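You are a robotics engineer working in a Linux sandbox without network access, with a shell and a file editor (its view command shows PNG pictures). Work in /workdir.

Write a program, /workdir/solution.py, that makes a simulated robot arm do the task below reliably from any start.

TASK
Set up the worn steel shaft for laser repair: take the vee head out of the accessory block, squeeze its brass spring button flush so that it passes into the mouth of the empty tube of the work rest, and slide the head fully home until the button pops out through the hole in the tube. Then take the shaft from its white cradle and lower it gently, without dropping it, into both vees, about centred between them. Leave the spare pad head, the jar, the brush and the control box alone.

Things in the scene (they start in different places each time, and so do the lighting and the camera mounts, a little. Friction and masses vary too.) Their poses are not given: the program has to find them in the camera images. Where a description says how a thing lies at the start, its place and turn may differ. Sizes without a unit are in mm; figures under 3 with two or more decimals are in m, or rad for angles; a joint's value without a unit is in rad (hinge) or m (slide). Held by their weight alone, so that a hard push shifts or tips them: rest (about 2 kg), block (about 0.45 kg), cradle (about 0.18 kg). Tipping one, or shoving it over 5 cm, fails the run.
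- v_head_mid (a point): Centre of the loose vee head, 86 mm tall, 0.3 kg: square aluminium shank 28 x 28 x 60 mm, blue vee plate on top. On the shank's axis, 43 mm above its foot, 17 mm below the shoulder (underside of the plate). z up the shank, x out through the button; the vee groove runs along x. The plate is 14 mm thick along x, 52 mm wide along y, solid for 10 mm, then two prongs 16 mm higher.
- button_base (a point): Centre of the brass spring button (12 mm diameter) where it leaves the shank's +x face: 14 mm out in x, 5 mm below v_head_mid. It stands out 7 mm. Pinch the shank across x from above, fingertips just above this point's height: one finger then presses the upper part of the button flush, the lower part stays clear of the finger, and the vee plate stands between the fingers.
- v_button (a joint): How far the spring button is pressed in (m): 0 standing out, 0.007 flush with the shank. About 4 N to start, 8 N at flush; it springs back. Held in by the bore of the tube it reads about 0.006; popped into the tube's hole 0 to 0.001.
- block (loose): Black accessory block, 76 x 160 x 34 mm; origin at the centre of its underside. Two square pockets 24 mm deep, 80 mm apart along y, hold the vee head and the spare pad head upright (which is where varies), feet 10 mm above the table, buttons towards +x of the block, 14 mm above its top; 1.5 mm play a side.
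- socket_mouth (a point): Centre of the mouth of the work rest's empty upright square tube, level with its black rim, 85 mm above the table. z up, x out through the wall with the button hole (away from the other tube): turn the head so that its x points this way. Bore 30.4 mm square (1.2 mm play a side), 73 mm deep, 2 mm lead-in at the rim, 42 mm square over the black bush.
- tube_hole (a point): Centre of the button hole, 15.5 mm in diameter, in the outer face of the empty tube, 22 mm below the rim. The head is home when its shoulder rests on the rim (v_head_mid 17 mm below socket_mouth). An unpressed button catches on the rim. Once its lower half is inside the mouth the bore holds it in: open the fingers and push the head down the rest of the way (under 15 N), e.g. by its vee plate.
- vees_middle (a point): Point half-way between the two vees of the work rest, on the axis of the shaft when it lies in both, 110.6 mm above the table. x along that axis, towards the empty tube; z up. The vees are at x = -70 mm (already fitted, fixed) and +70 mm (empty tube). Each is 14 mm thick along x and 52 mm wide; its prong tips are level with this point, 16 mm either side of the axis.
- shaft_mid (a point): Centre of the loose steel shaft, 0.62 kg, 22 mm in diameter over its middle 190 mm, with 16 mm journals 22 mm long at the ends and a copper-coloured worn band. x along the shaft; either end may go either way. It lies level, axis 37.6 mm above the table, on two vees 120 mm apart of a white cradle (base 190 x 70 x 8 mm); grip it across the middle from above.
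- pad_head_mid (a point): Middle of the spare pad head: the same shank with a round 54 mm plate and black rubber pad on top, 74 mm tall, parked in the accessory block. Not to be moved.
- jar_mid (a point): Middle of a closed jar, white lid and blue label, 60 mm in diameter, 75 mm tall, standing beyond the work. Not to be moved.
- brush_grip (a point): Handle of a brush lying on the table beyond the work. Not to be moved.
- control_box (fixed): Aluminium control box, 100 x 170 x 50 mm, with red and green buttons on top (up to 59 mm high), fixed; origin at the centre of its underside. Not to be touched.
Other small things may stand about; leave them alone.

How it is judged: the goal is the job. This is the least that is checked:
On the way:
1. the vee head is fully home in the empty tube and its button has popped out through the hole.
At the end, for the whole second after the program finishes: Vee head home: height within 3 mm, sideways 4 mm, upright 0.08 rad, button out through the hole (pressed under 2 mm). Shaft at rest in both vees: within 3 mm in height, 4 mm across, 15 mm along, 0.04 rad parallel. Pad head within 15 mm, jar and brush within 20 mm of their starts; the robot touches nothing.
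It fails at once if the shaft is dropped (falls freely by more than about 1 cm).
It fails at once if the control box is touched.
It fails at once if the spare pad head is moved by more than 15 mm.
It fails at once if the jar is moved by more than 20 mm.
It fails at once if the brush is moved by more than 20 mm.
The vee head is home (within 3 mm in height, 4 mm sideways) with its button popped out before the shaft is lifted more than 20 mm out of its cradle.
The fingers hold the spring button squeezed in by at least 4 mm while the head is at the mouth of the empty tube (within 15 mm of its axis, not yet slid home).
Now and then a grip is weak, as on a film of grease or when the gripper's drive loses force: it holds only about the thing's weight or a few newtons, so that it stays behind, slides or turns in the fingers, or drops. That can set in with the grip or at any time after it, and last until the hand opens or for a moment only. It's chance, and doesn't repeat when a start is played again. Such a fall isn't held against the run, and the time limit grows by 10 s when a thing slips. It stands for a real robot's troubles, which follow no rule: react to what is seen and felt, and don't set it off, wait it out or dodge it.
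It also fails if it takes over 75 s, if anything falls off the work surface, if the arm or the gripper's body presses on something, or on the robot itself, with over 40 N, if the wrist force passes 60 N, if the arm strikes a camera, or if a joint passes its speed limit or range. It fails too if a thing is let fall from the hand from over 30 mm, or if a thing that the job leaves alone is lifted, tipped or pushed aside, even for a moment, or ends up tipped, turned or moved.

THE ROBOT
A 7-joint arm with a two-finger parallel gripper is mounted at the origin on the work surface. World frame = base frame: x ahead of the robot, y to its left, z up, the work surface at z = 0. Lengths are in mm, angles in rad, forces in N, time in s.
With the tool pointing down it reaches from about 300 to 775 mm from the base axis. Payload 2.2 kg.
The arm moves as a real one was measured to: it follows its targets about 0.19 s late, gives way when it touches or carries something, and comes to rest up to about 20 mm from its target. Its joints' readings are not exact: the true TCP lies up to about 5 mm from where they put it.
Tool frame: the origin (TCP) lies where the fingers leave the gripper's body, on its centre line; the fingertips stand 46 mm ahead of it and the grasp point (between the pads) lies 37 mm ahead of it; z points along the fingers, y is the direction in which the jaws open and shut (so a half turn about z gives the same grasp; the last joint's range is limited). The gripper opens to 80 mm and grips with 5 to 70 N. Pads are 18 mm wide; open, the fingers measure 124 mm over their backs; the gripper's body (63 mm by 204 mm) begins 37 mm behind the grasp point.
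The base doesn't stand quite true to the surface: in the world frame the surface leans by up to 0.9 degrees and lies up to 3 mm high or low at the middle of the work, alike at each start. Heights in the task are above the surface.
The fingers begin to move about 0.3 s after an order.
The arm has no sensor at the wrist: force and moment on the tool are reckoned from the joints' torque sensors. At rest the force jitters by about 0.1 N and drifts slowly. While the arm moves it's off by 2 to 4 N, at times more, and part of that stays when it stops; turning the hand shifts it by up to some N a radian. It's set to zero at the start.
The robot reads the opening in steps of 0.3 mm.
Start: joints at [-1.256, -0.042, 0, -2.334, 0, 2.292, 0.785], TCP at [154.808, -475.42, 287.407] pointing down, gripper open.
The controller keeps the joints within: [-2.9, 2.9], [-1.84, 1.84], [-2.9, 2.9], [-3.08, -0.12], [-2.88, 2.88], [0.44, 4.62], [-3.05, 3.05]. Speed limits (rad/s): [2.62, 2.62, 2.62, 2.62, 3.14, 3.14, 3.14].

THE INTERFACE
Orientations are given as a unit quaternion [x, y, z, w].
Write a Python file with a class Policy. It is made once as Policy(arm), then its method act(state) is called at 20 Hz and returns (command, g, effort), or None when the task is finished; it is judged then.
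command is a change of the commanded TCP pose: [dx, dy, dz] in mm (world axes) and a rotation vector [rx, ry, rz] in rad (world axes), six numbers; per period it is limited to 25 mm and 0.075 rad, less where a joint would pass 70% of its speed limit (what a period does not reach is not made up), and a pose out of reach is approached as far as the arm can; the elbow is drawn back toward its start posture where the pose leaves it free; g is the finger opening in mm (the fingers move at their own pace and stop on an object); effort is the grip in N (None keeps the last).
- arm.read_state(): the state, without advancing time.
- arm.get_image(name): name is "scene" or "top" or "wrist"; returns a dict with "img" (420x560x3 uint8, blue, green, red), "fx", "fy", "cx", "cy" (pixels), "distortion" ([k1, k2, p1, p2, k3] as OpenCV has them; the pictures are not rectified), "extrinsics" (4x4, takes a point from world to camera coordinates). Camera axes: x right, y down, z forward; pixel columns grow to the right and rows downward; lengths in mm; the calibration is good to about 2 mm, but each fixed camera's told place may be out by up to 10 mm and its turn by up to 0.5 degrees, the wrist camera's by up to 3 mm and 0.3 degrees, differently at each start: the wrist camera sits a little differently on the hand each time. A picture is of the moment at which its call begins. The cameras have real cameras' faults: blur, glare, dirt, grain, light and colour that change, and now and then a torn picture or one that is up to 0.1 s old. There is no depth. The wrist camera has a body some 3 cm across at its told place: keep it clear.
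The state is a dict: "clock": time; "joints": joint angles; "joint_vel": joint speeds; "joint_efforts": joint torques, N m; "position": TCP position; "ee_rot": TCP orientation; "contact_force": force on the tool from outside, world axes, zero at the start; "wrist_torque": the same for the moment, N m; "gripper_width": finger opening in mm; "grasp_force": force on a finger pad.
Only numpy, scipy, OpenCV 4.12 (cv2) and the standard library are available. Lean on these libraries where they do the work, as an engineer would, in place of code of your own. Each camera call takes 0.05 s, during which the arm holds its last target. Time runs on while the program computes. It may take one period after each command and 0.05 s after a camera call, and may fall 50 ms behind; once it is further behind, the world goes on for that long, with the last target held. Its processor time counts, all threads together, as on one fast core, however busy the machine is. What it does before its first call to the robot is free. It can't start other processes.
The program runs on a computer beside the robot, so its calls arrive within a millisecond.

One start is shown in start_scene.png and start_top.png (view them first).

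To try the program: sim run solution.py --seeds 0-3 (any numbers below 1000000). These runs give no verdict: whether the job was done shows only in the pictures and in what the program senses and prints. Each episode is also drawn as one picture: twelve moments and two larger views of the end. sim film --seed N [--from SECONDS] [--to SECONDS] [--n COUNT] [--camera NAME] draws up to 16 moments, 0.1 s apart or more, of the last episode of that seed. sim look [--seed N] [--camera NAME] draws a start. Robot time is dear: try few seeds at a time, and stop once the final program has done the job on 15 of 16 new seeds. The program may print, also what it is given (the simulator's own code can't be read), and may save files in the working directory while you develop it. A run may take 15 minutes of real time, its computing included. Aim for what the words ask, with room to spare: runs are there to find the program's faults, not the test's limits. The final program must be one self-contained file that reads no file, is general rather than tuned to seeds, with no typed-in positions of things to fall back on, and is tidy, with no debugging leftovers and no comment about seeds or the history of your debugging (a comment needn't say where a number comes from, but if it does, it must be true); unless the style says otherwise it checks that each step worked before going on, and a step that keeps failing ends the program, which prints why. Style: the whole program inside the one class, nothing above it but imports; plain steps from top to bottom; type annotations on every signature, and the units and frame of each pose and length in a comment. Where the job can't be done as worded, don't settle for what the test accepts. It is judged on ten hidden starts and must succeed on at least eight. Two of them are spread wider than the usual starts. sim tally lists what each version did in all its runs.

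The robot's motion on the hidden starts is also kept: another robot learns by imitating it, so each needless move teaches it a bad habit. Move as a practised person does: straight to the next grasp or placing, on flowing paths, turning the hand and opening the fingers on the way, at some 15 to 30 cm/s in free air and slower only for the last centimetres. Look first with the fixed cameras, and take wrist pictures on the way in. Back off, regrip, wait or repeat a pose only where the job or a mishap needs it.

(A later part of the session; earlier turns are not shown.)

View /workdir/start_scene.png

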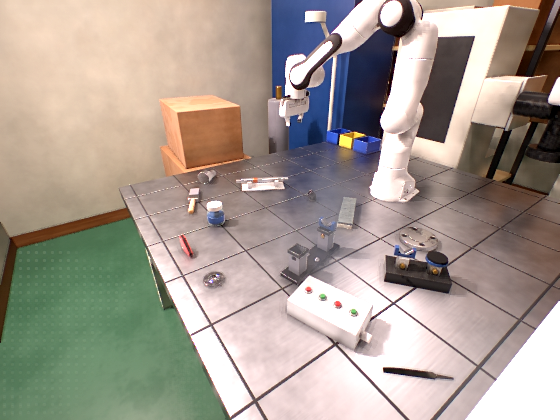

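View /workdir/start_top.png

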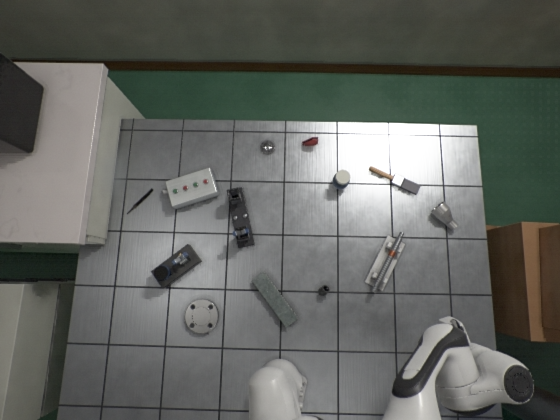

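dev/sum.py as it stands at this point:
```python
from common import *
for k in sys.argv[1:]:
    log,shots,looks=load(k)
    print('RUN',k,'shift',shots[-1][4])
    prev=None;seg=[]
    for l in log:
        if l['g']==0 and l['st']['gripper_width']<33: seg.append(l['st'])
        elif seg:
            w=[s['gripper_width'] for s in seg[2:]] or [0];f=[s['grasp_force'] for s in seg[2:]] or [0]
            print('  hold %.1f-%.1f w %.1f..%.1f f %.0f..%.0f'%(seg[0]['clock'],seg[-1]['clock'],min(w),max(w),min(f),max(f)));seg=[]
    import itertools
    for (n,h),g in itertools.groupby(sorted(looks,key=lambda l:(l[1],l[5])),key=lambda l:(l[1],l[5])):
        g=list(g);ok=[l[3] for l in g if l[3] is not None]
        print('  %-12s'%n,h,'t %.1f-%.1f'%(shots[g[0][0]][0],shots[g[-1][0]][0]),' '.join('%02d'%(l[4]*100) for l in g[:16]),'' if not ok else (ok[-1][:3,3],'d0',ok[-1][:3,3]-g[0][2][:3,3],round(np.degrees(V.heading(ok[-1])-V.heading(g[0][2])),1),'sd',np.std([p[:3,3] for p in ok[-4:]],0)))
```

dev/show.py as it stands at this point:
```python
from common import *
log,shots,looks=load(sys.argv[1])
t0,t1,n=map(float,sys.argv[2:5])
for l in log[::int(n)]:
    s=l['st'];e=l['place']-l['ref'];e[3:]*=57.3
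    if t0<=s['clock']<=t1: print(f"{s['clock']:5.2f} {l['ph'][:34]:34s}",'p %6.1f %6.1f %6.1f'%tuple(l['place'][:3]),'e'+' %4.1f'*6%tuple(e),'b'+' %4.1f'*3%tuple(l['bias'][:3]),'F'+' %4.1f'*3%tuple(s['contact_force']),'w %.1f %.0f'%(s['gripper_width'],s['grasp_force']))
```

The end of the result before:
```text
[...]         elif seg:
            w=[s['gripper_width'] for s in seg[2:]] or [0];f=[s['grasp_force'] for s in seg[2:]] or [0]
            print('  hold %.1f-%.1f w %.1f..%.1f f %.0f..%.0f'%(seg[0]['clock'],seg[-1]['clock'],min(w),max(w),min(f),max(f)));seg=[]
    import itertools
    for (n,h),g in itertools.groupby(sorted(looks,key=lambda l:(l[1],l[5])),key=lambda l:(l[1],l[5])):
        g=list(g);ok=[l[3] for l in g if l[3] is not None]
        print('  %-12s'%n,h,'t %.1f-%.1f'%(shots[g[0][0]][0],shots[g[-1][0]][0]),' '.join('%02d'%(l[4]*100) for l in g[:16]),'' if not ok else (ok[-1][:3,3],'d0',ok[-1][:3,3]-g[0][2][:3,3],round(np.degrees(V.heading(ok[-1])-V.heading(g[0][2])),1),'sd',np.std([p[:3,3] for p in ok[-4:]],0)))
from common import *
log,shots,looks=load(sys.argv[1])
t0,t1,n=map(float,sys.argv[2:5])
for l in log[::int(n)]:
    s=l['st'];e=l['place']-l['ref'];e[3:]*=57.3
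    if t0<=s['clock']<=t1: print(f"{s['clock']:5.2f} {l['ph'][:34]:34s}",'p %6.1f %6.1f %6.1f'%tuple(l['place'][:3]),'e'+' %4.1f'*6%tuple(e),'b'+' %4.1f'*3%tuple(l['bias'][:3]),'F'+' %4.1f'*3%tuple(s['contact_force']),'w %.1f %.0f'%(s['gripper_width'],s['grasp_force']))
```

```bash
cd /workdir && cat -n solution.py | sed -n 652,735p; echo ......; cat -n solution.py | sed -n 900,1000p; sim tally
```

```bash
cd /workdir && export OMP_NUM_THREADS=1 OPENBLAS_NUM_THREADS=1; python3 dev/sum.py 8 9 10 11; python3 dev/show.py 8 3 14 2
```

```text
   652	            guesses = self.pose((*points[at][:2], height)) @ around_band
   653	            score, poses = self.confirm(views, name, self.best_of(views[0], name, guesses, guesses[0], 0.5))
   654	            fits.append((score + self.copper(views[0], poses[0]) / 2, poses[0]))
   655	        return max(fits, key=lambda fit: fit[0])
   656	
   657	    def confirm(self, views: list[dict], name: str, guess: np.ndarray) -> tuple[float, list[np.ndarray]]:
   658	        """The mean score of a guess in the views, and its pose in each: the cameras disagree by up to 25 mm."""
   659	        fits = [self.search(views[0], name, guess, 11.0, np.arange(-2, 3) * 0.035, 0.5)]
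   660	        fits += [self.search(view, name, fits[0][1], 28.0, [0.0], 0.5) for view in views[1:]]
   661	        return float(np.mean([score for score, _ in fits])), [pose for _, pose in fits]
   662	
   663	    def redness(self, view: dict, pose: np.ndarray, points: Sequence) -> np.ndarray:
   664	        """Red against blue at a table of points given in the frame of `pose`."""
   665	        return self.sample(view["colour"], self.project(view, np.asarray(points) @ pose[:3, :3].T + pose[:3, 3]))[..., 1]
   666	
   667	    def copper(self, view: dict, shaft: np.ndarray) -> float:
   668	        """How much redder the band is than the steel on either side of it."""
   669	        red = self.redness(view, shaft, [[(x + dx, 0, 5) for dx in (-6, 0, 6)] for x in (32, 2, 62)]).mean(1)
   670	        return float(np.clip(red[0] - max(red[1:]), 0, 0.25))
   671	
   672	    def button_side(self, view: dict, block: np.ndarray) -> float:
   673	        """Positive if brass shows on the +x side of the two shanks in the block, negative if on the -x side."""
   674	        red = self.redness(view, block, [[(side * x, y, -1) for x in (17, 20) for y in (-3, 3, 77, 83)] for side in (1, -1)])
   675	        brass = (red - np.median(view["colour"][::8, ::8, 1]) - 0.1).clip(0).mean(1)
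   676	        return float(brass[0] - brass[1])
   677	
   678	    def head_in_block(self, button_side: float) -> np.ndarray:
   679	        return self.block @ self.pose((0, 0, 0), 0.0 if button_side > 0 else np.pi)
   680	
   681	    def locate(self, view: dict, name: str, guess: np.ndarray, reach: float) -> tuple[float, np.ndarray]:
   682	        """The score and pose of a thing in a wrist view, up to `reach` sideways from the guess."""
   683	        turns, blur = (np.arange(-3, 4) * 0.04, 3.0) if reach > 15 else ([0.0], 2.0)
   684	        _, pose = self.search(view, name, self.level(guess), reach, turns, blur)
   685	        return self.refine(view, name, pose, (5, 5, 5, 0.01, 0.01, 0.05))
   686	
   687	    def watch_grip(self, view: dict) -> None:
   688	        """Updates the grip from a wrist view. Its depth and pitch change only if the thing has clearly slid."""
   689	        view = self.in_tool_frame(view)
   690	        score, grip = self.refine(view, self.holding, self.first_grip, (2, 0.4, 0.1, 0.002, 0.008, 0.002))
   691	        pads = self.pose((0, 0, 37))
   692	        pitches = [pads @ self.moved(np.eye(4), np.array([0, 0, 0, 0, pitch, 0])) @ np.linalg.inv(pads)
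   693	                   for pitch in np.arange(-6, 7) * 0.06]
   694	        slides = np.arange(-3, 42 if self.holding == "head" else 13, 1.5)
   695	        guesses = np.array([pitch @ self.pose((0, 0, slide)) for pitch in pitches for slide in slides]) @ self.first_grip
   696	        guess = self.best_of(view, self.holding, guesses, self.first_grip, 2.0)
   697	        slid_score, slid = self.refine(view, self.holding, guess, (3, 0.3, 3, 0.002, 0.03, 0.002))
   698	        change = abs(self.step_between(self.first_grip, slid))
   699	        if slid_score > max(score + 0.05, 0.42) and (change[2] > 2.5 or change[4] > 0.05):
   700	            print(f"{self.state['clock']:.1f} s: the {self.holding} has slid {change[2]:.0f} mm and turned {change[4]:.2f} rad.")
   701	            self.grip = self.first_grip = slid
   702	        elif score > 0.38:
   703	            self.grip = grip
   704	
   705	    def from_above(self, view: dict, height: float) -> tuple[np.ndarray, np.ndarray]:
   706	        """A 4 mm grid of world points at z `height` over the arm's reach, and the view's colour at each."""
   707	        x, y = np.meshgrid(np.arange(140, 860, 4.0), np.arange(-680, 680, 4.0))
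   708	        points = np.dstack([x, y, np.full_like(x, height)])
   709	        return points, self.sample(view["colour"], self.project(view, points))
   710	
   711	    @staticmethod
   712	    def peaks(scores: np.ndarray, count: int) -> list[tuple[int, int]]:
   713	        scores, found = scores.copy(), []
   714	        for _ in range(count):
   715	            column, row = cv2.minMaxLoc(scores)[3]
   716	            found.append((row, column))
   717	            cv2.circle(scores, (column, row), 12, -1e9, -1)
   718	        return found
   719	
   720	    # ---------------------------------------------------------------------- fitting edge models to views
   721	
   722	    def picture(self, camera: str) -> dict:
   723	        self.state = self.arm.read_state()
   724	        tool = self.tool_pose()
   725	        shot = self.arm.get_image(camera)
   726	        self.state = self.arm.read_state()
   727	        return self.prepare(camera, shot, tool)
   728	
   729	    def prepare(self, camera: str, shot: dict, tool: np.ndarray) -> dict:
   730	        """A view: its colour is log brightness and log red against blue, so that edges ignore the exposure."""
   731	        matrix = np.array([[shot["fx"], 0, shot["cx"]], [0, shot["fy"], shot["cy"]], [0, 0, 1]])
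   732	        if camera not in self.rectifiers:
   733	            self.rectifiers[camera] = cv2.initUndistortRectifyMap(
   734	                matrix, np.asarray(shot["distortion"]), None, matrix, shot["img"].shape[1::-1], cv2.CV_16SC2)
   735	        image = cv2.remap(shot["img"], *self.rectifiers[camera], cv2.INTER_LINEAR, borderMode=cv2.BORDER_REPLICATE)
......
   900	
   901	        def join(*parts: dict) -> dict:
   902	            return {key: np.concatenate([p[key] for p in parts]) for key in parts[0]}
   903	
   904	        def box(x: float, y: float, half_x: float, half_y: float, z0: float, z1: float, bore: float = 0.0) -> dict:
   905	            low, high = ring(x, y, z0, half_x, half_y), ring(x, y, z1, half_x, half_y)
   906	            x0, y0, x1, y1 = x - half_x, y - half_y, x + half_x, y + half_y
   907	            walls = [(x0, y0, x - bore, y1), (x + bore, y0, x1, y1), (x0, y0, x1, y - bore), (x0, y + bore, x1, y1)]
   908	            return part(low + high + [(a[0], b[0]) for a, b in zip(low, high)],
   909	                        [(a, b, z0, c, d, z1) for a, b, c, d in (walls if bore else [(x0, y0, x1, y1)])])
   910	
   911	        def vee(x: float, z: float) -> dict:
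   912	            half = 6.85  # the plate's edges are bevelled
   913	            profile = [(-26, 0), (26, 0), (26, 26), (16, 26), (0, 10), (-16, 26), (-26, 26)]
   914	            faces = [chain([(x + side, y, z + h) for y, h in profile + profile[:1]]) for side in (-half, half)]
   915	            steps = ((-26, 26, 10), (-26, -16, 26), (16, 26, 26), (-16, -8, 18), (8, 16, 18))
   916	            return part(faces[0] + faces[1] + [((x - half, y, z + h), (x + half, y, z + h)) for y, h in profile],
   917	                        [(x - half, y0, z, x + half, y1, z + h) for y0, y1, h in steps])
   918	
   919	        def tube(x: float, bore: float) -> dict:
   920	            return join(box(x, 0, 18, 18, -73, -9.5, min(bore, 15.2)), box(x, 0, 21, 21, -9.5, 0, bore))
   921	
   922	        head = join(box(0, 0, 14, 14, -43, 17), vee(0, 17))
   923	        pad_head = part(chain([(27 * np.cos(a), 80 + 27 * np.sin(a), 27) for a in np.linspace(0, 2 * np.pi, 25)]),
   924	                        [(-22, 58, 22, 22, 102, 26)])
   925	        block = join(pad_head, box(0, 40, 38, 80, -53, -19))
   926	        stand = join(box(-70, 0, 110, 29.7, -85, -73), tube(-140, 0), vee(-140, 0))
   927	        mouth = part(ring(0, 0, -2, 15.2, 15.2) + ring(0, 0, -9.5, 15.2, 15.2))
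   928	        # The copper band is listed twice, to weigh more than the highlights on the steel.
   929	        sections = ((-95, 95, 11), (-117, -95, 8), (95, 117, 8), (22, 42, 11.2), (22, 42, 11.2))
   930	        flanks = [part([((a, 0, 0), (b, 0, 0)), ((b, 0, 0), (a, 0, 0))], radius=r) for a, b, r in sections]
   931	        ends = [part(chain([(x, r * np.cos(angle), r * np.sin(angle)) for angle in np.linspace(0.3, np.pi - 0.3, 9)]))
   932	                for a, b, r in sections for x in (a, b) if abs(x) > 100 or r > 8]
   933	        cradle_sides = part([((-85, y, -29.6), (85, y, -29.6)) for y in (-35, 35)])
   934	        tip = [((10.4, 39.5, 41.3), (10.4, 53, 41.3)), ((10.4, 53.4, 41.3), (10.4, 53.8, 27.2)),
   935	               ((10.4, 48.9, 41.3), (10.4, 48.3, 27.2)), ((10.4, 40, 27.2), (10.4, 48.3, 27.2)),
   936	               ((-7.6, 40.5, 27.8), (-7.6, 48.5, 27.8))]
   937	        tips = [[(x, side * y, z) for x, y, z in edge] for edge in tip for side in (-1, 1)]
   938	        tips += [((-7.6, -40.2, 27.8), (10.4, -39.2, 27.2)), ((-7.6, 48.5, 27.8), (10.4, 48.3, 27.2)),
   939	                 ((-7.6, 40.7, 27.8), (-7.6, 40.3, 36))]
   940	        return {"head": head, "block": join(head, block), "empty block": block,
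   941	                "rest": join(stand, tube(0, 17), mouth), "fitted rest": join(stand, tube(0, 0), vee(0, 0)),
   942	                "shaft": join(*flanks, *ends), "cradle": join(*flanks, *ends, cradle_sides),
   943	                "fingers": part(tips, spacing=1.5)}
version 1, dev/grab.py: 16 runs, on seeds 0-15; peak wrist force 0 N, highest fall 0 mm, largest shift of a thing to be left alone 0 mm
version 2, dev/survey.py: 1 runs, on seeds 0; peak wrist force 1 N, highest fall 0 mm, largest shift of a thing to be left alone 0 mm
version 3, dev/logged.py: 1 runs, on seeds 0; peak wrist force 16 N, highest fall 53 mm, largest shift of a thing to be left alone 2 mm
version 4, dev/logged.py: 7 runs, on seeds 0-6; peak wrist force 22 N, highest fall 3 mm, largest shift of a thing to be left alone 4 mm
version 5, dev/logged.py: 4 runs, on seeds 7-10; peak wrist force 17 N, highest fall 3 mm, largest shift of a thing to be left alone 1 mm
The program as it stands hasn't run.
```

```text
RUN 8 shift [-0.68  0.73  0.32]
  hold 4.5-10.8 w 27.8..27.8 f 69..69
  hold 16.9-21.2 w 20.8..20.8 f 70..70
  block        0 t 2.4-3.3 35 43 46 59 58 54 55 53 50 50 (array([ 474.62, -184.39,   56.95]), 'd0', array([ 6.13, -4.39,  3.95]), np.float64(-1.8), 'sd', array([0.42, 0.05, 0.68]))
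  cradle       0 t 15.0-15.9 34 38 57 71 72 68 63 64 69 69 (array([454.28, 409.06,  36.64]), 'd0', array([ 0.98,  6.44, -0.96]), np.float64(1.1), 'sd', array([0.11, 0.11, 0.06]))
  fitted rest  0 t 12.7-12.7 57 (array([700.99, -36.34,  90.16]), 'd0', array([0.1 , 0.12, 1.  ]), np.float64(0.1), 'sd', array([0., 0., 0.]))
  head         1 t 6.3-9.4 43 43 43 45 46 45 45 45 44 44 43 43 44 45 44 44 (array([-2.73,  0.17, 44.26]), 'd0', array([-1.35,  0.17,  0.02]), np.float64(-0.1), 'sd', array([0.01, 0.01, 0.  ]))
  rest         0 t 6.4-9.4 38 40 48 51 51 49 53 48 50 55 63 57 59 59 (array([700.88, -36.45,  89.19]), 'd0', array([-4.55,  2.08,  4.19]), np.float64(0.3), 'sd', array([0.04, 0.09, 0.11]))
  shaft        0 t 22.7-22.7 74 (array([633.03, -53.56, 114.48]), 'd0', array([-0.01,  0.15, -0.27]), np.float64(-0.4), 'sd', array([0., 0., 0.]))
  shaft        1 t 19.9-20.5 41 42 (array([-0.94,  0.1 , 33.6 ]), 'd0', array([-0.58,  0.1 , -0.05]), np.float64(-0.0), 'sd', array([0.07, 0.06, 0.01]))
RUN 9 shift [ 0.9   1.49 -0.99]
  hold 4.0-8.3 w 27.5..27.5 f 70..70
  hold 14.3-18.0 w 20.8..20.8 f 70..70
  block        0 t 2.0-2.9 43 54 69 73 72 71 64 57 56 53 (array([ 419.16, -311.72,   57.  ]), 'd0', array([ 3.24, -6.84,  4.  ]), np.float64(-2.9), 'sd', array([0.08, 0.1 , 0.38]))
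  cradle       0 t 12.3-13.2 39 44 55 62 63 64 63 68 68 65 (array([511.81, 175.76,  37.55]), 'd0', array([-0.56,  5.45, -0.05]), np.float64(-1.0), 'sd', array([0.04, 0.08, 0.22]))
  fitted rest  0 t 10.7-10.7 60 (array([678.56, -97.67,  88.25]), 'd0', array([-0.15,  0.99, -0.08]), np.float64(0.3), 'sd', array([0., 0., 0.]))
  head         1 t 6.0-6.9 44 44 53 51 52 52 52 53 52 53 (array([-2.25, -0.13, 43.91]), 'd0', array([-1.05, -0.13,  0.03]), np.float64(-0.1), 'sd', array([0.03, 0.01, 0.  ]))
  rest         0 t 6.1-6.9 34 38 47 50 52 50 47 50 47 (array([678.84, -98.7 ,  88.46]), 'd0', array([-0.41, -1.99,  3.46]), np.float64(-1.0), 'sd', array([0.16, 0.12, 0.15]))
  shaft        0 t 19.5-19.5 65 (array([ 610.48, -111.49,  113.8 ]), 'd0', array([ 0.46,  0.65, -0.14]), np.float64(-0.3), 'sd', array([0., 0., 0.]))
  shaft        1 t 16.5-17.1 51 48 (array([-1.26,  0.09, 34.14]), 'd0', array([-0.35,  0.09, -0.04]), np.float64(-0.0), 'sd', array([0.02, 0.02, 0.  ]))
RUN 10 shift [0.05 1.12 0.39]
  hold 6.7-10.6 w 27.5..27.5 f 70..70
  hold 16.5-19.9 w 20.8..20.8 f 70..70
  block        0 t 4.1-5.5 52 66 68 69 67 62 60 59 59 60 58 60 61 64 63 (array([632.72, 232.15,  55.82]), 'd0', array([0.36, 2.11, 2.82]), np.float64(-1.0), 'sd', array([0.05, 0.03, 0.1 ]))
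  cradle       0 t 14.7-15.4 48 53 61 64 66 66 66 68 69 (array([ 434.76, -240.54,   40.87]), 'd0', array([-1.56,  0.27,  3.27]), np.float64(-1.6), 'sd', array([0.21, 0.15, 0.07]))
  fitted rest  0 t 12.4-12.4 51 (array([596.91,  17.41,  88.96]), 'd0', array([-1.08,  0.48,  0.23]), np.float64(0.1), 'sd', array([0., 0., 0.]))
  head         1 t 8.2-9.2 49 48 45 57 55 55 57 55 54 55 (array([-1.8 ,  0.45, 44.49]), 'd0', array([-1.51,  0.45,  2.54]), np.float64(-0.1), 'sd', array([0.01, 0.01, 0.  ]))
  rest         0 t 8.3-9.2 37 46 52 54 54 55 54 52 51 (array([598.14,  16.98,  88.39]), 'd0', array([1.21, 2.13, 3.39]), np.float64(0.6), 'sd', array([0.1 , 0.08, 0.15]))
  shaft        0 t 21.4-21.4 77 (array([542.69, -25.76, 113.64]), 'd0', array([ 0.87, -0.93, -0.69]), np.float64(0.1), 'sd', array([0., 0., 0.]))
  shaft        1 t 18.4-19.0 53 53 (array([-0.19,  0.38, 33.9 ]), 'd0', array([ 0.63,  0.38, -0.07]), np.float64(0.0), 'sd', array([0.02, 0.01, 0.01]))
RUN 11 shift [-0.68 -1.19  0.43]
  hold 6.3-10.8 w 27.5..27.5 f 70..70
  hold 16.1-19.5 w 20.8..20.8 f 70..70
  block        0 t 4.0-5.1 49 55 68 67 67 64 59 52 49 52 58 52 (array([536.77, 253.98,  55.6 ]), 'd0', array([-7.23, -8.42,  2.6 ]), np.float64(2.1), 'sd', array([0.07, 0.13, 0.53]))
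  cradle       0 t 14.2-15.1 32 39 57 62 64 62 60 66 68 67 (array([ 488.92, -420.58,   42.37]), 'd0', array([-2.48, -1.54,  4.77]), np.float64(0.4), 'sd', array([0.05, 0.11, 0.14]))
  fitted rest  0 t 12.6-12.6 57 (array([ 546.6 , -105.78,   90.07]), 'd0', array([ 0.21, -0.1 ,  1.46]), np.float64(-0.5), 'sd', array([0., 0., 0.]))
  head         1 t 8.4-9.4 52 51 53 53 52 52 53 53 53 53 52 (array([-0.64,  0.1 , 42.36]), 'd0', array([-0.83,  0.1 , -0.02]), np.float64(-0.1), 'sd', array([0.02, 0.01, 0.  ]))
  rest         0 t 8.5-9.4 36 43 52 54 55 55 53 53 54 50 (array([ 546.41, -105.49,   88.61]), 'd0', array([-2.88,  1.31,  3.61]), np.float64(0.3), 'sd', array([0.03, 0.14, 0.13]))
  shaft        0 t 21.0-21.0 71 (array([ 490.09, -146.82,  114.47]), 'd0', array([0.12, 0.29, 0.26]), np.float64(-0.5), 'sd', array([0., 0., 0.]))
  shaft        1 t 18.1-18.7 52 38 (array([-0.45,  0.35, 34.33]), 'd0', array([-0.16,  0.35, -0.07]), np.float64(0.0), 'sd', array([0.08, 0.22, 0.01]))
 3.04 until_done/fit_head/pick_head/appr p  473.9 -182.9  177.7 e  0.6  1.0  2.7  0.3  0.2 -0.0 b  2.1  0.1 -2.2 F -0.5  0.9  2.1 w 56.0 0
 3.24 until_done/fit_head/pick_head/appr p  473.3 -184.2  130.8 e -0.3 -0.1  2.7 -0.0 -0.1 -0.2 b  2.1 -0.1 -3.2 F -0.6  0.6  0.3 w 56.0 0
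 3.39 until_done/fit_head/pick_head/pres p  472.6 -185.0  109.3 e -1.0 -0.9 -0.1 -0.1 -0.3 -0.1 b  2.3  0.2 -3.3 F -0.7  0.1 -1.4 w 56.0 0
 3.49 until_done/fit_head/pick_head/pres p  473.2 -185.1  104.9 e -0.4 -0.9 -2.1 -0.0 -0.2 -0.2 b  2.3  0.3 -3.1 F -0.5 -0.6  1.6 w 56.0 0
 3.59 until_done/fit_head/pick_head/pres p  474.7 -185.4  102.8 e  1.0 -1.0 -3.4  0.1 -0.2 -0.4 b  2.1  0.5 -2.6 F -3.2  0.4  1.5 w 56.0 0
 3.69 until_done/fit_head/pick_head/pres p  475.3 -185.4   99.9 e  1.6 -1.1 -3.6  0.1 -0.0 -0.4 b  1.9  0.6 -2.1 F -1.5 -0.5  0.2 w 56.0 0
 3.79 until_done/fit_head/pick_head/pres p  476.0 -185.9   99.5 e  2.2 -1.5 -1.1 -0.1 -0.2 -0.3 b  1.5  0.9 -1.8 F -1.6 -1.3  2.7 w 56.0 0
 3.89 until_done/fit_head/pick_head/pres p  476.4 -185.8   99.5 e  2.6 -1.4  1.1 -0.3 -0.3 -0.2 b  1.0  1.2 -1.9 F -1.6  1.2  2.3 w 56.0 0
 3.99 until_done/fit_head/pick_head/pres p  476.1 -185.6   99.6 e  2.3 -1.2  1.5 -0.2 -0.3 -0.1 b  0.5  1.5 -2.1 F -0.5  1.9  1.9 w 56.0 0
 4.09 until_done/fit_head/pick_head/pres p  475.9 -185.3   99.6 e  2.1 -0.9  1.5 -0.1 -0.3 -0.1 b  0.0  1.7 -2.4 F -0.6  1.5  2.4 w 56.0 0
 4.19 until_done/fit_head/pick_head/take p  475.9 -185.3   99.6 e  2.1 -0.9  1.5 -0.1 -0.3 -0.1 b -0.4  1.9 -2.7 F -0.8  0.8  3.2 w 56.0 0
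 4.29 until_done/fit_head/pick_head/take p  475.9 -185.3   99.6 e  2.1 -0.9  1.5 -0.1 -0.3 -0.1 b -0.8  2.0 -2.9 F -0.8  0.4  3.6 w 49.9 0
 4.39 until_done/fit_head/pick_head/take p  475.9 -185.3   99.6 e  2.1 -0.9  1.5 -0.1 -0.3 -0.1 b -1.2  2.2 -3.2 F  0.5  2.4  2.1 w 40.4 2
 4.49 until_done/fit_head/pick_head/take p  476.0 -184.4   99.6 e  2.2  0.0  1.5 -0.1 -0.2 -0.0 b -1.2  2.2 -3.4 F  0.8  0.4  5.7 w 30.6 8
 4.59 until_done/fit_head/pick_head/rise p  475.4 -184.9   99.6 e  0.1 -0.0 -0.0  0.0  0.0  0.0 b -1.2  2.2 -3.4 F -3.1  2.5  8.6 w 27.8 69
 4.69 until_done/fit_head/pick_head/rise p  475.6 -185.0   99.8 e  0.3 -0.1  0.2  0.0  0.0 -0.0 b -1.3  2.2 -3.5 F -0.6  2.5 -0.2 w 27.8 69
 4.79 until_done/fit_head/pick_head/rise p  475.6 -184.8  100.6 e  0.3  0.1 -0.2  0.1 -0.0 -0.0 b -1.3  2.2 -3.5 F -0.6  0.8 -1.4 w 27.8 69
 4.89 until_done/fit_head/pick_head/rise p  475.1 -185.1  106.0 e -0.1 -0.2 -0.8  0.3 -0.2 -0.1 b -1.3  2.2 -3.3 F -1.1 -0.2 -4.0 w 27.8 69
 4.99 until_done/fit_head/pick_head/rise p  474.8 -186.8  118.8 e -0.5 -1.9 -0.8  0.4 -0.2 -0.1 b -1.3  2.3 -3.2 F -0.9  0.3 -4.7 w 27.8 69
 5.09 until_done/fit_head/insert_head/ap p  474.6 -188.5  137.4 e -0.6 -3.6 -0.2  0.2 -0.1 -0.1 b -1.2  2.8 -3.1 F -1.7  1.7 -4.6 w 27.8 69
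 5.19 until_done/fit_head/insert_head/ap p  474.9 -188.7  158.0 e -0.4 -3.8  0.4  0.1 -0.0 -0.1 b -1.2  3.3 -3.2 F -2.3 -0.9 -3.8 w 27.8 69
 5.29 until_done/fit_head/insert_head/ap p  476.4 -186.1  178.2 e  0.0 -1.9  0.6 -0.2  0.0  0.1 b -1.1  3.7 -3.3 F -1.9 -0.9 -4.1 w 27.8 69
 5.39 until_done/fit_head/insert_head/ap p  483.5 -179.1  196.4 e  1.4  1.5 -0.7 -0.3  0.1  0.3 b -1.3  3.7 -3.2 F -0.9 -0.4 -3.4 w 27.8 69
 5.49 until_done/fit_head/insert_head/ap p  497.2 -168.2  210.3 e  2.6  4.6 -2.3 -0.2  0.1  0.2 b -1.7  3.2 -2.9 F -4.8  0.3 -3.1 w 27.8 69
 5.59 until_done/fit_head/insert_head/ap p  515.8 -155.5  219.0 e  2.4  5.3 -2.7 -0.0  0.3  0.2 b -2.0  2.7 -2.4 F -2.2 -0.7 -2.4 w 27.8 69
 5.69 until_done/fit_head/insert_head/ap p  537.6 -142.2  222.6 e  1.8  4.6 -2.2  0.2  0.4  0.2 b -2.3  2.1 -2.0 F -0.9  0.5 -2.4 w 27.8 69
 5.79 until_done/fit_head/insert_head/ap p  559.9 -129.0  223.7 e  1.3  3.4 -1.3  0.2  0.4  0.2 b -2.4  1.6 -1.8 F -2.6 -0.2 -3.6 w 27.8 69
 5.89 until_done/fit_head/insert_head/ap p  582.4 -115.2  224.1 e  0.9  2.8 -0.9  0.2  0.3  0.2 b -2.5  1.1 -1.6 F -0.8  0.8 -2.1 w 27.8 69
 5.99 until_done/fit_head/insert_head/ap p  605.0 -101.4  224.1 e  0.7  2.3 -0.9  0.1  0.3  0.1 b -2.6  0.7 -1.5 F -1.4  0.7 -2.5 w 27.8 69
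 6.09 until_done/fit_head/insert_head/ap p  627.8  -87.5  223.9 e  0.6  1.7 -1.1 -0.0  0.3  0.1 b -2.6  0.4 -1.3 F -1.8 -1.5 -2.8 w 27.8 69
 6.19 until_done/fit_head/insert_head/ap p  650.7  -73.6  223.8 e  0.6  1.3 -1.2 -0.1  0.3  0.1 b -2.7  0.2 -1.1 F -1.7 -0.5 -3.0 w 27.8 69
 6.39 until_done/fit_head/insert_head/ap p  688.0  -50.7  223.3 e -1.7 -0.7 -1.7 -0.2  0.3  0.2 b -2.2  0.3 -0.6 F  0.3  1.2 -2.3 w 27.8 69
 6.59 until_done/fit_head/insert_head/ap p  701.8  -43.3  223.4 e -3.2 -3.0 -1.6 -0.1  0.2  0.0 b -1.2  1.2  0.1 F  0.6 -0.7 -0.4 w 27.8 69
 6.79 until_done/fit_head/insert_head/ap p  702.0  -41.4  221.6 e -1.0 -1.8 -0.4  0.0  0.1  0.1 b -0.6  2.0  0.3 F -0.3 -2.2 -1.4 w 27.8 69
 6.99 until_done/fit_head/insert_head/ap p  700.2  -38.2  205.2 e -1.0  1.2  1.0 -0.1  0.0  0.2 b -0.3  1.8  0.1 F -1.0 -1.3 -0.9 w 27.8 69
 7.19 until_done/fit_head/insert_head/ap p  700.7  -37.4  188.7 e -0.9  2.0  0.1 -0.1 -0.1  0.2 b  0.1  1.1 -0.1 F -0.8  1.5 -1.7 w 27.8 69
 7.39 until_done/fit_head/insert_head/lo p  700.9  -38.7  186.0 e -0.7  0.7 -1.1 -0.2 -0.1  0.1 b  0.2  1.0  0.2 F -0.9  0.8 -0.6 w 27.8 69
 7.49 until_done/fit_head/insert_head/lo p  701.3  -39.3  186.6 e -0.4  0.0 -0.5 -0.1 -0.1  0.0 b  0.3  1.0  0.3 F -0.3  0.6 -0.9 w 27.8 69
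 7.59 until_done/fit_head/insert_head/lo p  701.4  -39.7  185.5 e -0.3 -0.4 -0.5 -0.1 -0.1 -0.1 b  0.3  1.0  0.4 F  0.1  0.5 -0.7 w 27.8 69
 7.69 until_done/fit_head/insert_head/lo p  701.1  -39.9  182.2 e -0.6 -0.7 -0.6  0.0  0.1 -0.2 b  0.4  1.1  0.5 F -0.7  0.4 -0.3 w 27.8 69
 7.79 until_done/fit_head/insert_head/lo p  701.2  -40.3  178.4 e -0.6 -1.0 -0.7  0.1  0.1 -0.3 b  0.5  1.3  0.6 F  0.1  0.7 -0.9 w 27.8 69
 7.89 until_done/fit_head/insert_head/lo p  701.4  -40.4  175.4 e -0.3 -1.2 -0.1  0.0  0.0 -0.3 b  0.6  1.5  0.7 F -2.7 -0.1  4.9 w 27.8 69
 7.99 until_done/fit_head/insert_head/ri p  701.8  -39.8  175.5 e  0.0  0.0  0.0  0.0  0.0 -0.0 b  0.6  1.5 -0.1 F -1.1 -0.8  1.7 w 27.8 69
 8.09 until_done/fit_head/insert_head/ri p  702.0  -38.9  174.5 e  0.2  0.9 -1.0  0.1 -0.0 -0.1 b  0.6  1.4 -0.0 F -0.8  1.2 -1.8 w 27.8 69
 8.19 until_done/fit_head/insert_head/ri p  702.0  -38.3  174.5 e  0.2  1.5 -1.2  0.1 -0.0 -0.1 b  0.5  1.2  0.2 F -2.1 -1.4 -3.6 w 27.8 69
 8.29 until_done/fit_head/insert_head/ap p  702.3  -39.3  176.8 e  0.6  0.5 -1.1  0.0 -0.2 -0.2 b  0.4  1.0  0.4 F  0.1 -3.2 -4.2 w 27.8 69
 8.39 until_done/fit_head/insert_head/ap p  702.4  -40.6  181.0 e  0.6 -0.8 -1.8 -0.0 -0.2 -0.3 b  0.3  1.1  0.7 F -1.7  0.5 -4.4 w 27.8 69
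 8.49 until_done/fit_head/insert_head/ap p  702.1  -41.3  184.6 e  0.3 -1.6 -2.4  0.0 -0.1 -0.3 b  0.2  1.3  1.1 F  0.1 -1.6 -3.8 w 27.8 69
 8.59 until_done/fit_head/insert_head/ap p  701.9  -41.2  186.3 e  0.1 -1.5 -2.2  0.0 -0.1 -0.2 b  0.1  1.6  1.4 F  0.4 -1.5 -1.9 w 27.8 69
 8.69 until_done/fit_head/insert_head/ap p  701.9  -40.6  187.1 e  0.1 -0.9 -1.5 -0.0 -0.1 -0.2 b  0.1  1.8  1.7 F -0.3 -0.9 -3.4 w 27.8 69
 8.79 until_done/fit_head/insert_head/ap p  702.0  -39.8  187.6 e  0.2 -0.1 -0.9 -0.0 -0.1 -0.1 b  0.1  1.8  1.9 F  0.1  0.2 -4.0 w 27.8 69
 8.89 until_done/fit_head/insert_head/ap p  701.9  -39.3  187.7 e  0.2  0.2 -0.9  0.0 -0.1 -0.1 b  0.0  1.8  2.1 F  0.6 -0.6 -5.1 w 27.8 69
 9.09 until_done/fit_head/insert_head/ap p  701.7  -39.5  187.5 e -0.0 -0.1 -1.0  0.0 -0.1 -0.1 b -0.0  1.8  2.4 F  0.3  1.1 -4.7 w 27.8 69
 9.29 until_done/fit_head/insert_head/ap p  701.8  -39.7  187.5 e -0.0 -0.5 -1.0 -0.0 -0.1 -0.1 b -0.0  2.0  2.7 F -0.5  0.4 -4.3 w 27.8 69
 9.44 until_done/fit_head/insert_head/lo p  701.8  -39.4  187.5 e  0.0 -0.1 -1.0 -0.0 -0.1 -0.1 b -0.1  2.0  3.0 F -1.2 -0.2 -3.8 w 27.8 69
 9.54 until_done/fit_head/insert_head/lo p  701.8  -39.1  187.5 e  0.1  0.1 -0.7 -0.0 -0.0 -0.1 b -0.1  2.0  3.1 F -1.4  0.7 -3.3 w 27.8 69
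 9.64 until_done/fit_head/insert_head/lo p  701.7  -38.9  186.8 e -0.0  0.1  0.1 -0.0  0.0 -0.0 b -0.1  2.0  3.1 F -0.4  0.3 -0.9 w 27.8 69
 9.74 until_done/fit_head/insert_head/lo p  701.2  -38.9  184.4 e -0.5  0.1  1.4 -0.0  0.2 -0.0 b -0.0  2.0  3.0 F -2.1 -1.5 -2.6 w 27.8 69
 9.84 until_done/fit_head/insert_head/lo p  701.0  -38.9  181.3 e -0.6  0.1  2.1 -0.0  0.2 -0.1 b  0.1  2.0  2.6 F  0.7 -1.3 -1.1 w 27.8 69
 9.94 until_done/fit_head/insert_head/lo p  701.1  -38.9  177.6 e -0.5  0.2  2.1 -0.1  0.2 -0.1 b  0.3  2.0  2.2 F  0.7  0.9 -1.2 w 27.8 69
10.04 until_done/fit_head/insert_head/lo p  701.3  -38.6  173.6 e -0.3  0.5  1.7 -0.0  0.1 -0.1 b  0.4  1.9  1.9 F  1.3  1.7  0.9 w 27.8 69
10.14 until_done/fit_head/insert_head/lo p  701.6  -37.8  170.4 e -0.0  1.2  2.0  0.1  0.1 -0.0 b  0.4  1.8  1.6 F -1.0  0.9 -2.9 w 27.8 69
10.24 until_done/fit_head/insert_head/lo p  701.6  -38.1  166.1 e -0.1  0.9  1.2 -0.0  0.1  0.0 b  0.4  1.8  1.4 F  0.5  1.5 -2.3 w 27.8 69
10.34 until_done/fit_head/insert_head/lo p  701.6  -37.8  161.8 e -0.1  1.2  0.4 -0.1  0.1  0.1 b  0.4  1.8  1.3 F  0.4 -0.5 -3.1 w 27.8 69
10.44 until_done/fit_head/insert_head/lo p  701.6  -37.6  157.6 e -0.1  1.4 -0.3 -0.1  0.1  0.0 b  0.4  1.8  1.3 F -0.6  1.3 -1.7 w 27.8 69
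10.54 until_done/fit_head/insert_head/lo p  701.5  -37.9  153.9 e -0.1  1.1 -0.5  0.0  0.1 -0.1 b  0.4  1.8  1.4 F -0.6  0.3 -2.8 w 27.8 69
10.64 until_done/fit_head/insert_head/lo p  701.5  -38.0  150.5 e -0.1  1.0 -0.4  0.1  0.1 -0.1 b  0.4  1.8  1.4 F  0.2  0.1 -1.4 w 27.8 69
10.74 until_done/fit_head/insert_head/lo p  701.5  -38.0  147.3 e -0.1  1.1 -0.1  0.0  0.0 -0.0 b  0.4  1.8  1.5 F -1.3 -0.3 -2.6 w 27.8 69
10.84 until_done/fit_head/insert_head/lo p  701.5  -37.8  144.1 e -0.1  1.2  0.3 -0.1  0.0  0.0 b  0.4  1.8  1.4 F -0.5  0.8 -1.4 w 27.8 69
10.94 until_done/fit_head/insert_head/lo p  701.5  -37.8  140.8 e -0.2  1.3  0.4 -0.1  0.0  0.0 b  0.4  1.8  1.4 F  0.7  1.1 -0.9 w 27.8 69
11.04 until_done/fit_head/insert_head/lo p  701.5  -37.8  138.3 e -0.2  1.2  0.7  0.0 -0.0 -0.1 b  0.4  1.8  1.3 F -0.3  0.9 -3.0 w 27.8 69
11.14 until_done/fit_head/seat_head/rele p  701.4  -37.9  137.7 e -0.2  1.1  0.6  0.1 -0.0 -0.1 b  0.4  1.8  1.2 F  0.8 -0.0 -2.6 w 27.8 69
11.24 until_done/fit_head/seat_head/rele p  701.5  -37.9  137.8 e -0.1  1.1  0.6  0.1 -0.0 -0.1 b  0.4  1.8  1.1 F  3.8 -0.5 -2.0 w 30.0 3
11.34 until_done/fit_head/seat_head/rele p  701.5  -38.3  137.7 e -0.1  0.8  0.6 -0.0 -0.0 -0.0 b  0.4  1.8  1.0 F  1.9 -1.8  0.8 w 38.6 0
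11.44 until_done/fit_head/seat_head/pres p  701.5  -38.6  137.7 e -0.2  0.4  0.5 -0.1 -0.0 -0.0 b  0.4  1.8  0.9 F  2.0 -2.5  0.2 w 48.3 0
11.54 until_done/fit_head/seat_head/pres p  701.4  -38.7  137.6 e -0.2  0.3  0.5 -0.0 -0.0 -0.0 b  0.4  1.8  0.8 F  3.1 -2.9  0.2 w 57.5 0
11.64 until_done/fit_head/seat_head/pres p  701.1  -38.6  136.1 e -0.5  0.5 -0.2  0.1  0.1  0.0 b  0.4  1.8  0.8 F  1.6 -1.1  3.1 w 59.7 0
11.74 until_done/fit_head/seat_head/pres p  700.9  -38.7  132.6 e -0.7  0.3 -0.5  0.0  0.1  0.0 b  0.4  1.8  0.9 F  1.0 -0.9  1.8 w 60.0 0
11.84 until_done/fit_head/seat_head/pres p  700.8  -39.0  128.9 e -0.9  0.1 -0.7 -0.1  0.1  0.0 b  0.4  1.8  1.0 F -0.8 -0.4  0.5 w 60.0 0
11.94 until_done/fit_head/seat_head/pres p  700.6  -38.6  125.4 e -1.0  0.4 -0.8 -0.1  0.1  0.0 b  0.4  1.8  1.1 F -0.5 -1.2  0.4 w 60.0 0
12.04 until_done/fit_head/seat_head/pres p  700.4  -38.3  121.9 e -1.2  0.7 -0.7  0.1  0.0 -0.1 b  0.4  1.8  1.2 F  1.1 -0.0  0.5 w 60.0 0
12.14 until_done/fit_head/seat_head/pres p  700.3  -38.2  118.7 e -1.3  0.8 -0.4  0.1  0.0 -0.1 b  0.4  1.8  1.3 F  0.5 -0.0  0.6 w 60.0 0
12.24 until_done/fit_head/seat_head/pres p  700.4  -38.5  115.6 e -1.3  0.6 -0.1  0.0  0.0 -0.1 b  0.4  1.8  1.3 F  1.3 -0.1  5.9 w 60.0 0
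12.34 until_done/fit_head/seat_head/pres p  701.5  -38.3  115.4 e -0.1  0.7  3.3 -0.1 -0.2 -0.0 b  0.4  1.8  0.9 F -1.7 -0.4  4.4 w 60.0 0
12.44 until_done/fit_head/leave_head/ris p  701.8  -38.3  115.2 e  0.1 -0.0 -0.1 -0.0 -0.0  0.0 b  0.4  1.8  1.0 F -3.9 -0.6  7.3 w 60.0 0
12.54 until_done/fit_head/leave_head/ris p  702.0  -38.2  115.6 e  0.3 -0.0  0.3  0.0 -0.1  0.0 b  0.3  1.8  1.0 F -1.5  0.5  1.5 w 60.0 0
12.69 until_done/fit_head/leave_head/wai p  703.0  -38.2  119.8 e  1.3 -0.0  1.2 -0.0 -0.3  0.0 b -0.0  1.8  0.7 F  0.1  1.7 -0.8 w 60.0 0
12.79 until_done/fit_head/leave_head/wai p  703.7  -38.3  127.9 e  2.0 -0.1  0.6 -0.0 -0.5  0.0 b -0.4  1.8  0.5 F  0.1 -0.9 -2.7 w 60.0 0
12.89 until_done/lay_shaft/pick_shaft/ap p  703.5  -38.2  141.4 e  1.8 -0.0 -0.7  0.0 -0.4 -0.1 b -0.8  1.8  0.6 F -0.0 -1.0  0.3 w 60.0 0
12.99 until_done/lay_shaft/pick_shaft/ap p  703.2  -38.2  160.0 e  1.5  0.0 -0.5  0.1 -0.2 -0.0 b -1.2  1.8  0.7 F  0.9  0.3 -1.7 w 60.0 0
13.09 until_done/lay_shaft/pick_shaft/ap p  702.3  -37.8  178.3 e  0.7  0.2  0.2  0.1 -0.0  0.1 b -1.3  1.8  0.7 F -2.0 -0.7  1.1 w 60.0 0
13.19 until_done/lay_shaft/pick_shaft/ap p  699.6  -33.2  191.9 e -0.3  1.7  0.6  0.0  0.1  0.4 b -1.3  1.6  0.6 F  0.8 -3.3 -0.2 w 60.0 0
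13.29 until_done/lay_shaft/pick_shaft/ap p  693.7  -22.0  198.7 e -1.0  3.7  0.5  0.0  0.3  0.5 b -1.1  1.1  0.6 F  1.6 -1.3  1.4 w 53.9 0
13.39 until_done/lay_shaft/pick_shaft/ap p  684.0   -4.4  200.3 e -1.4  4.9  0.3 -0.0  0.3  0.6 b -0.8  0.6  0.5 F  0.2 -2.4  0.1 w 50.5 0
13.49 until_done/lay_shaft/pick_shaft/ap p  672.0   17.2  200.4 e -1.2  4.8  0.4 -0.1  0.2  0.5 b -0.5  0.0  0.4 F  0.8 -1.6  1.8 w 50.2 0
13.59 until_done/lay_shaft/pick_shaft/ap p  659.0   39.6  200.2 e -0.9  3.7  0.2 -0.2  0.0  0.5 b -0.4 -0.5  0.4 F -0.1 -0.6 -2.0 w 49.9 0
13.69 until_done/lay_shaft/pick_shaft/ap p  645.7   61.9  200.0 e -1.0  2.5 -0.0 -0.2 -0.0  0.4 b -0.2 -0.9  0.4 F -1.9 -1.1 -0.3 w 49.9 0
13.79 until_done/lay_shaft/pick_shaft/ap p  632.3   84.7  199.9 e -1.2  1.8 -0.1 -0.1 -0.1  0.3 b -0.0 -1.2  0.4 F  1.7 -0.8  1.5 w 49.9 0
13.89 until_done/lay_shaft/pick_shaft/ap p  618.9  107.9  199.9 e -1.3  1.5 -0.1 -0.1 -0.1  0.3 b  0.2 -1.5  0.4 F -1.2 -0.2 -0.5 w 49.9 0
13.99 until_done/lay_shaft/pick_shaft/ap p  605.6  131.4  200.0 e -1.4  1.4  0.0 -0.1 -0.1  0.3 b  0.4 -1.7  0.4 F -1.2  1.6 -1.2 w 49.9 0
```

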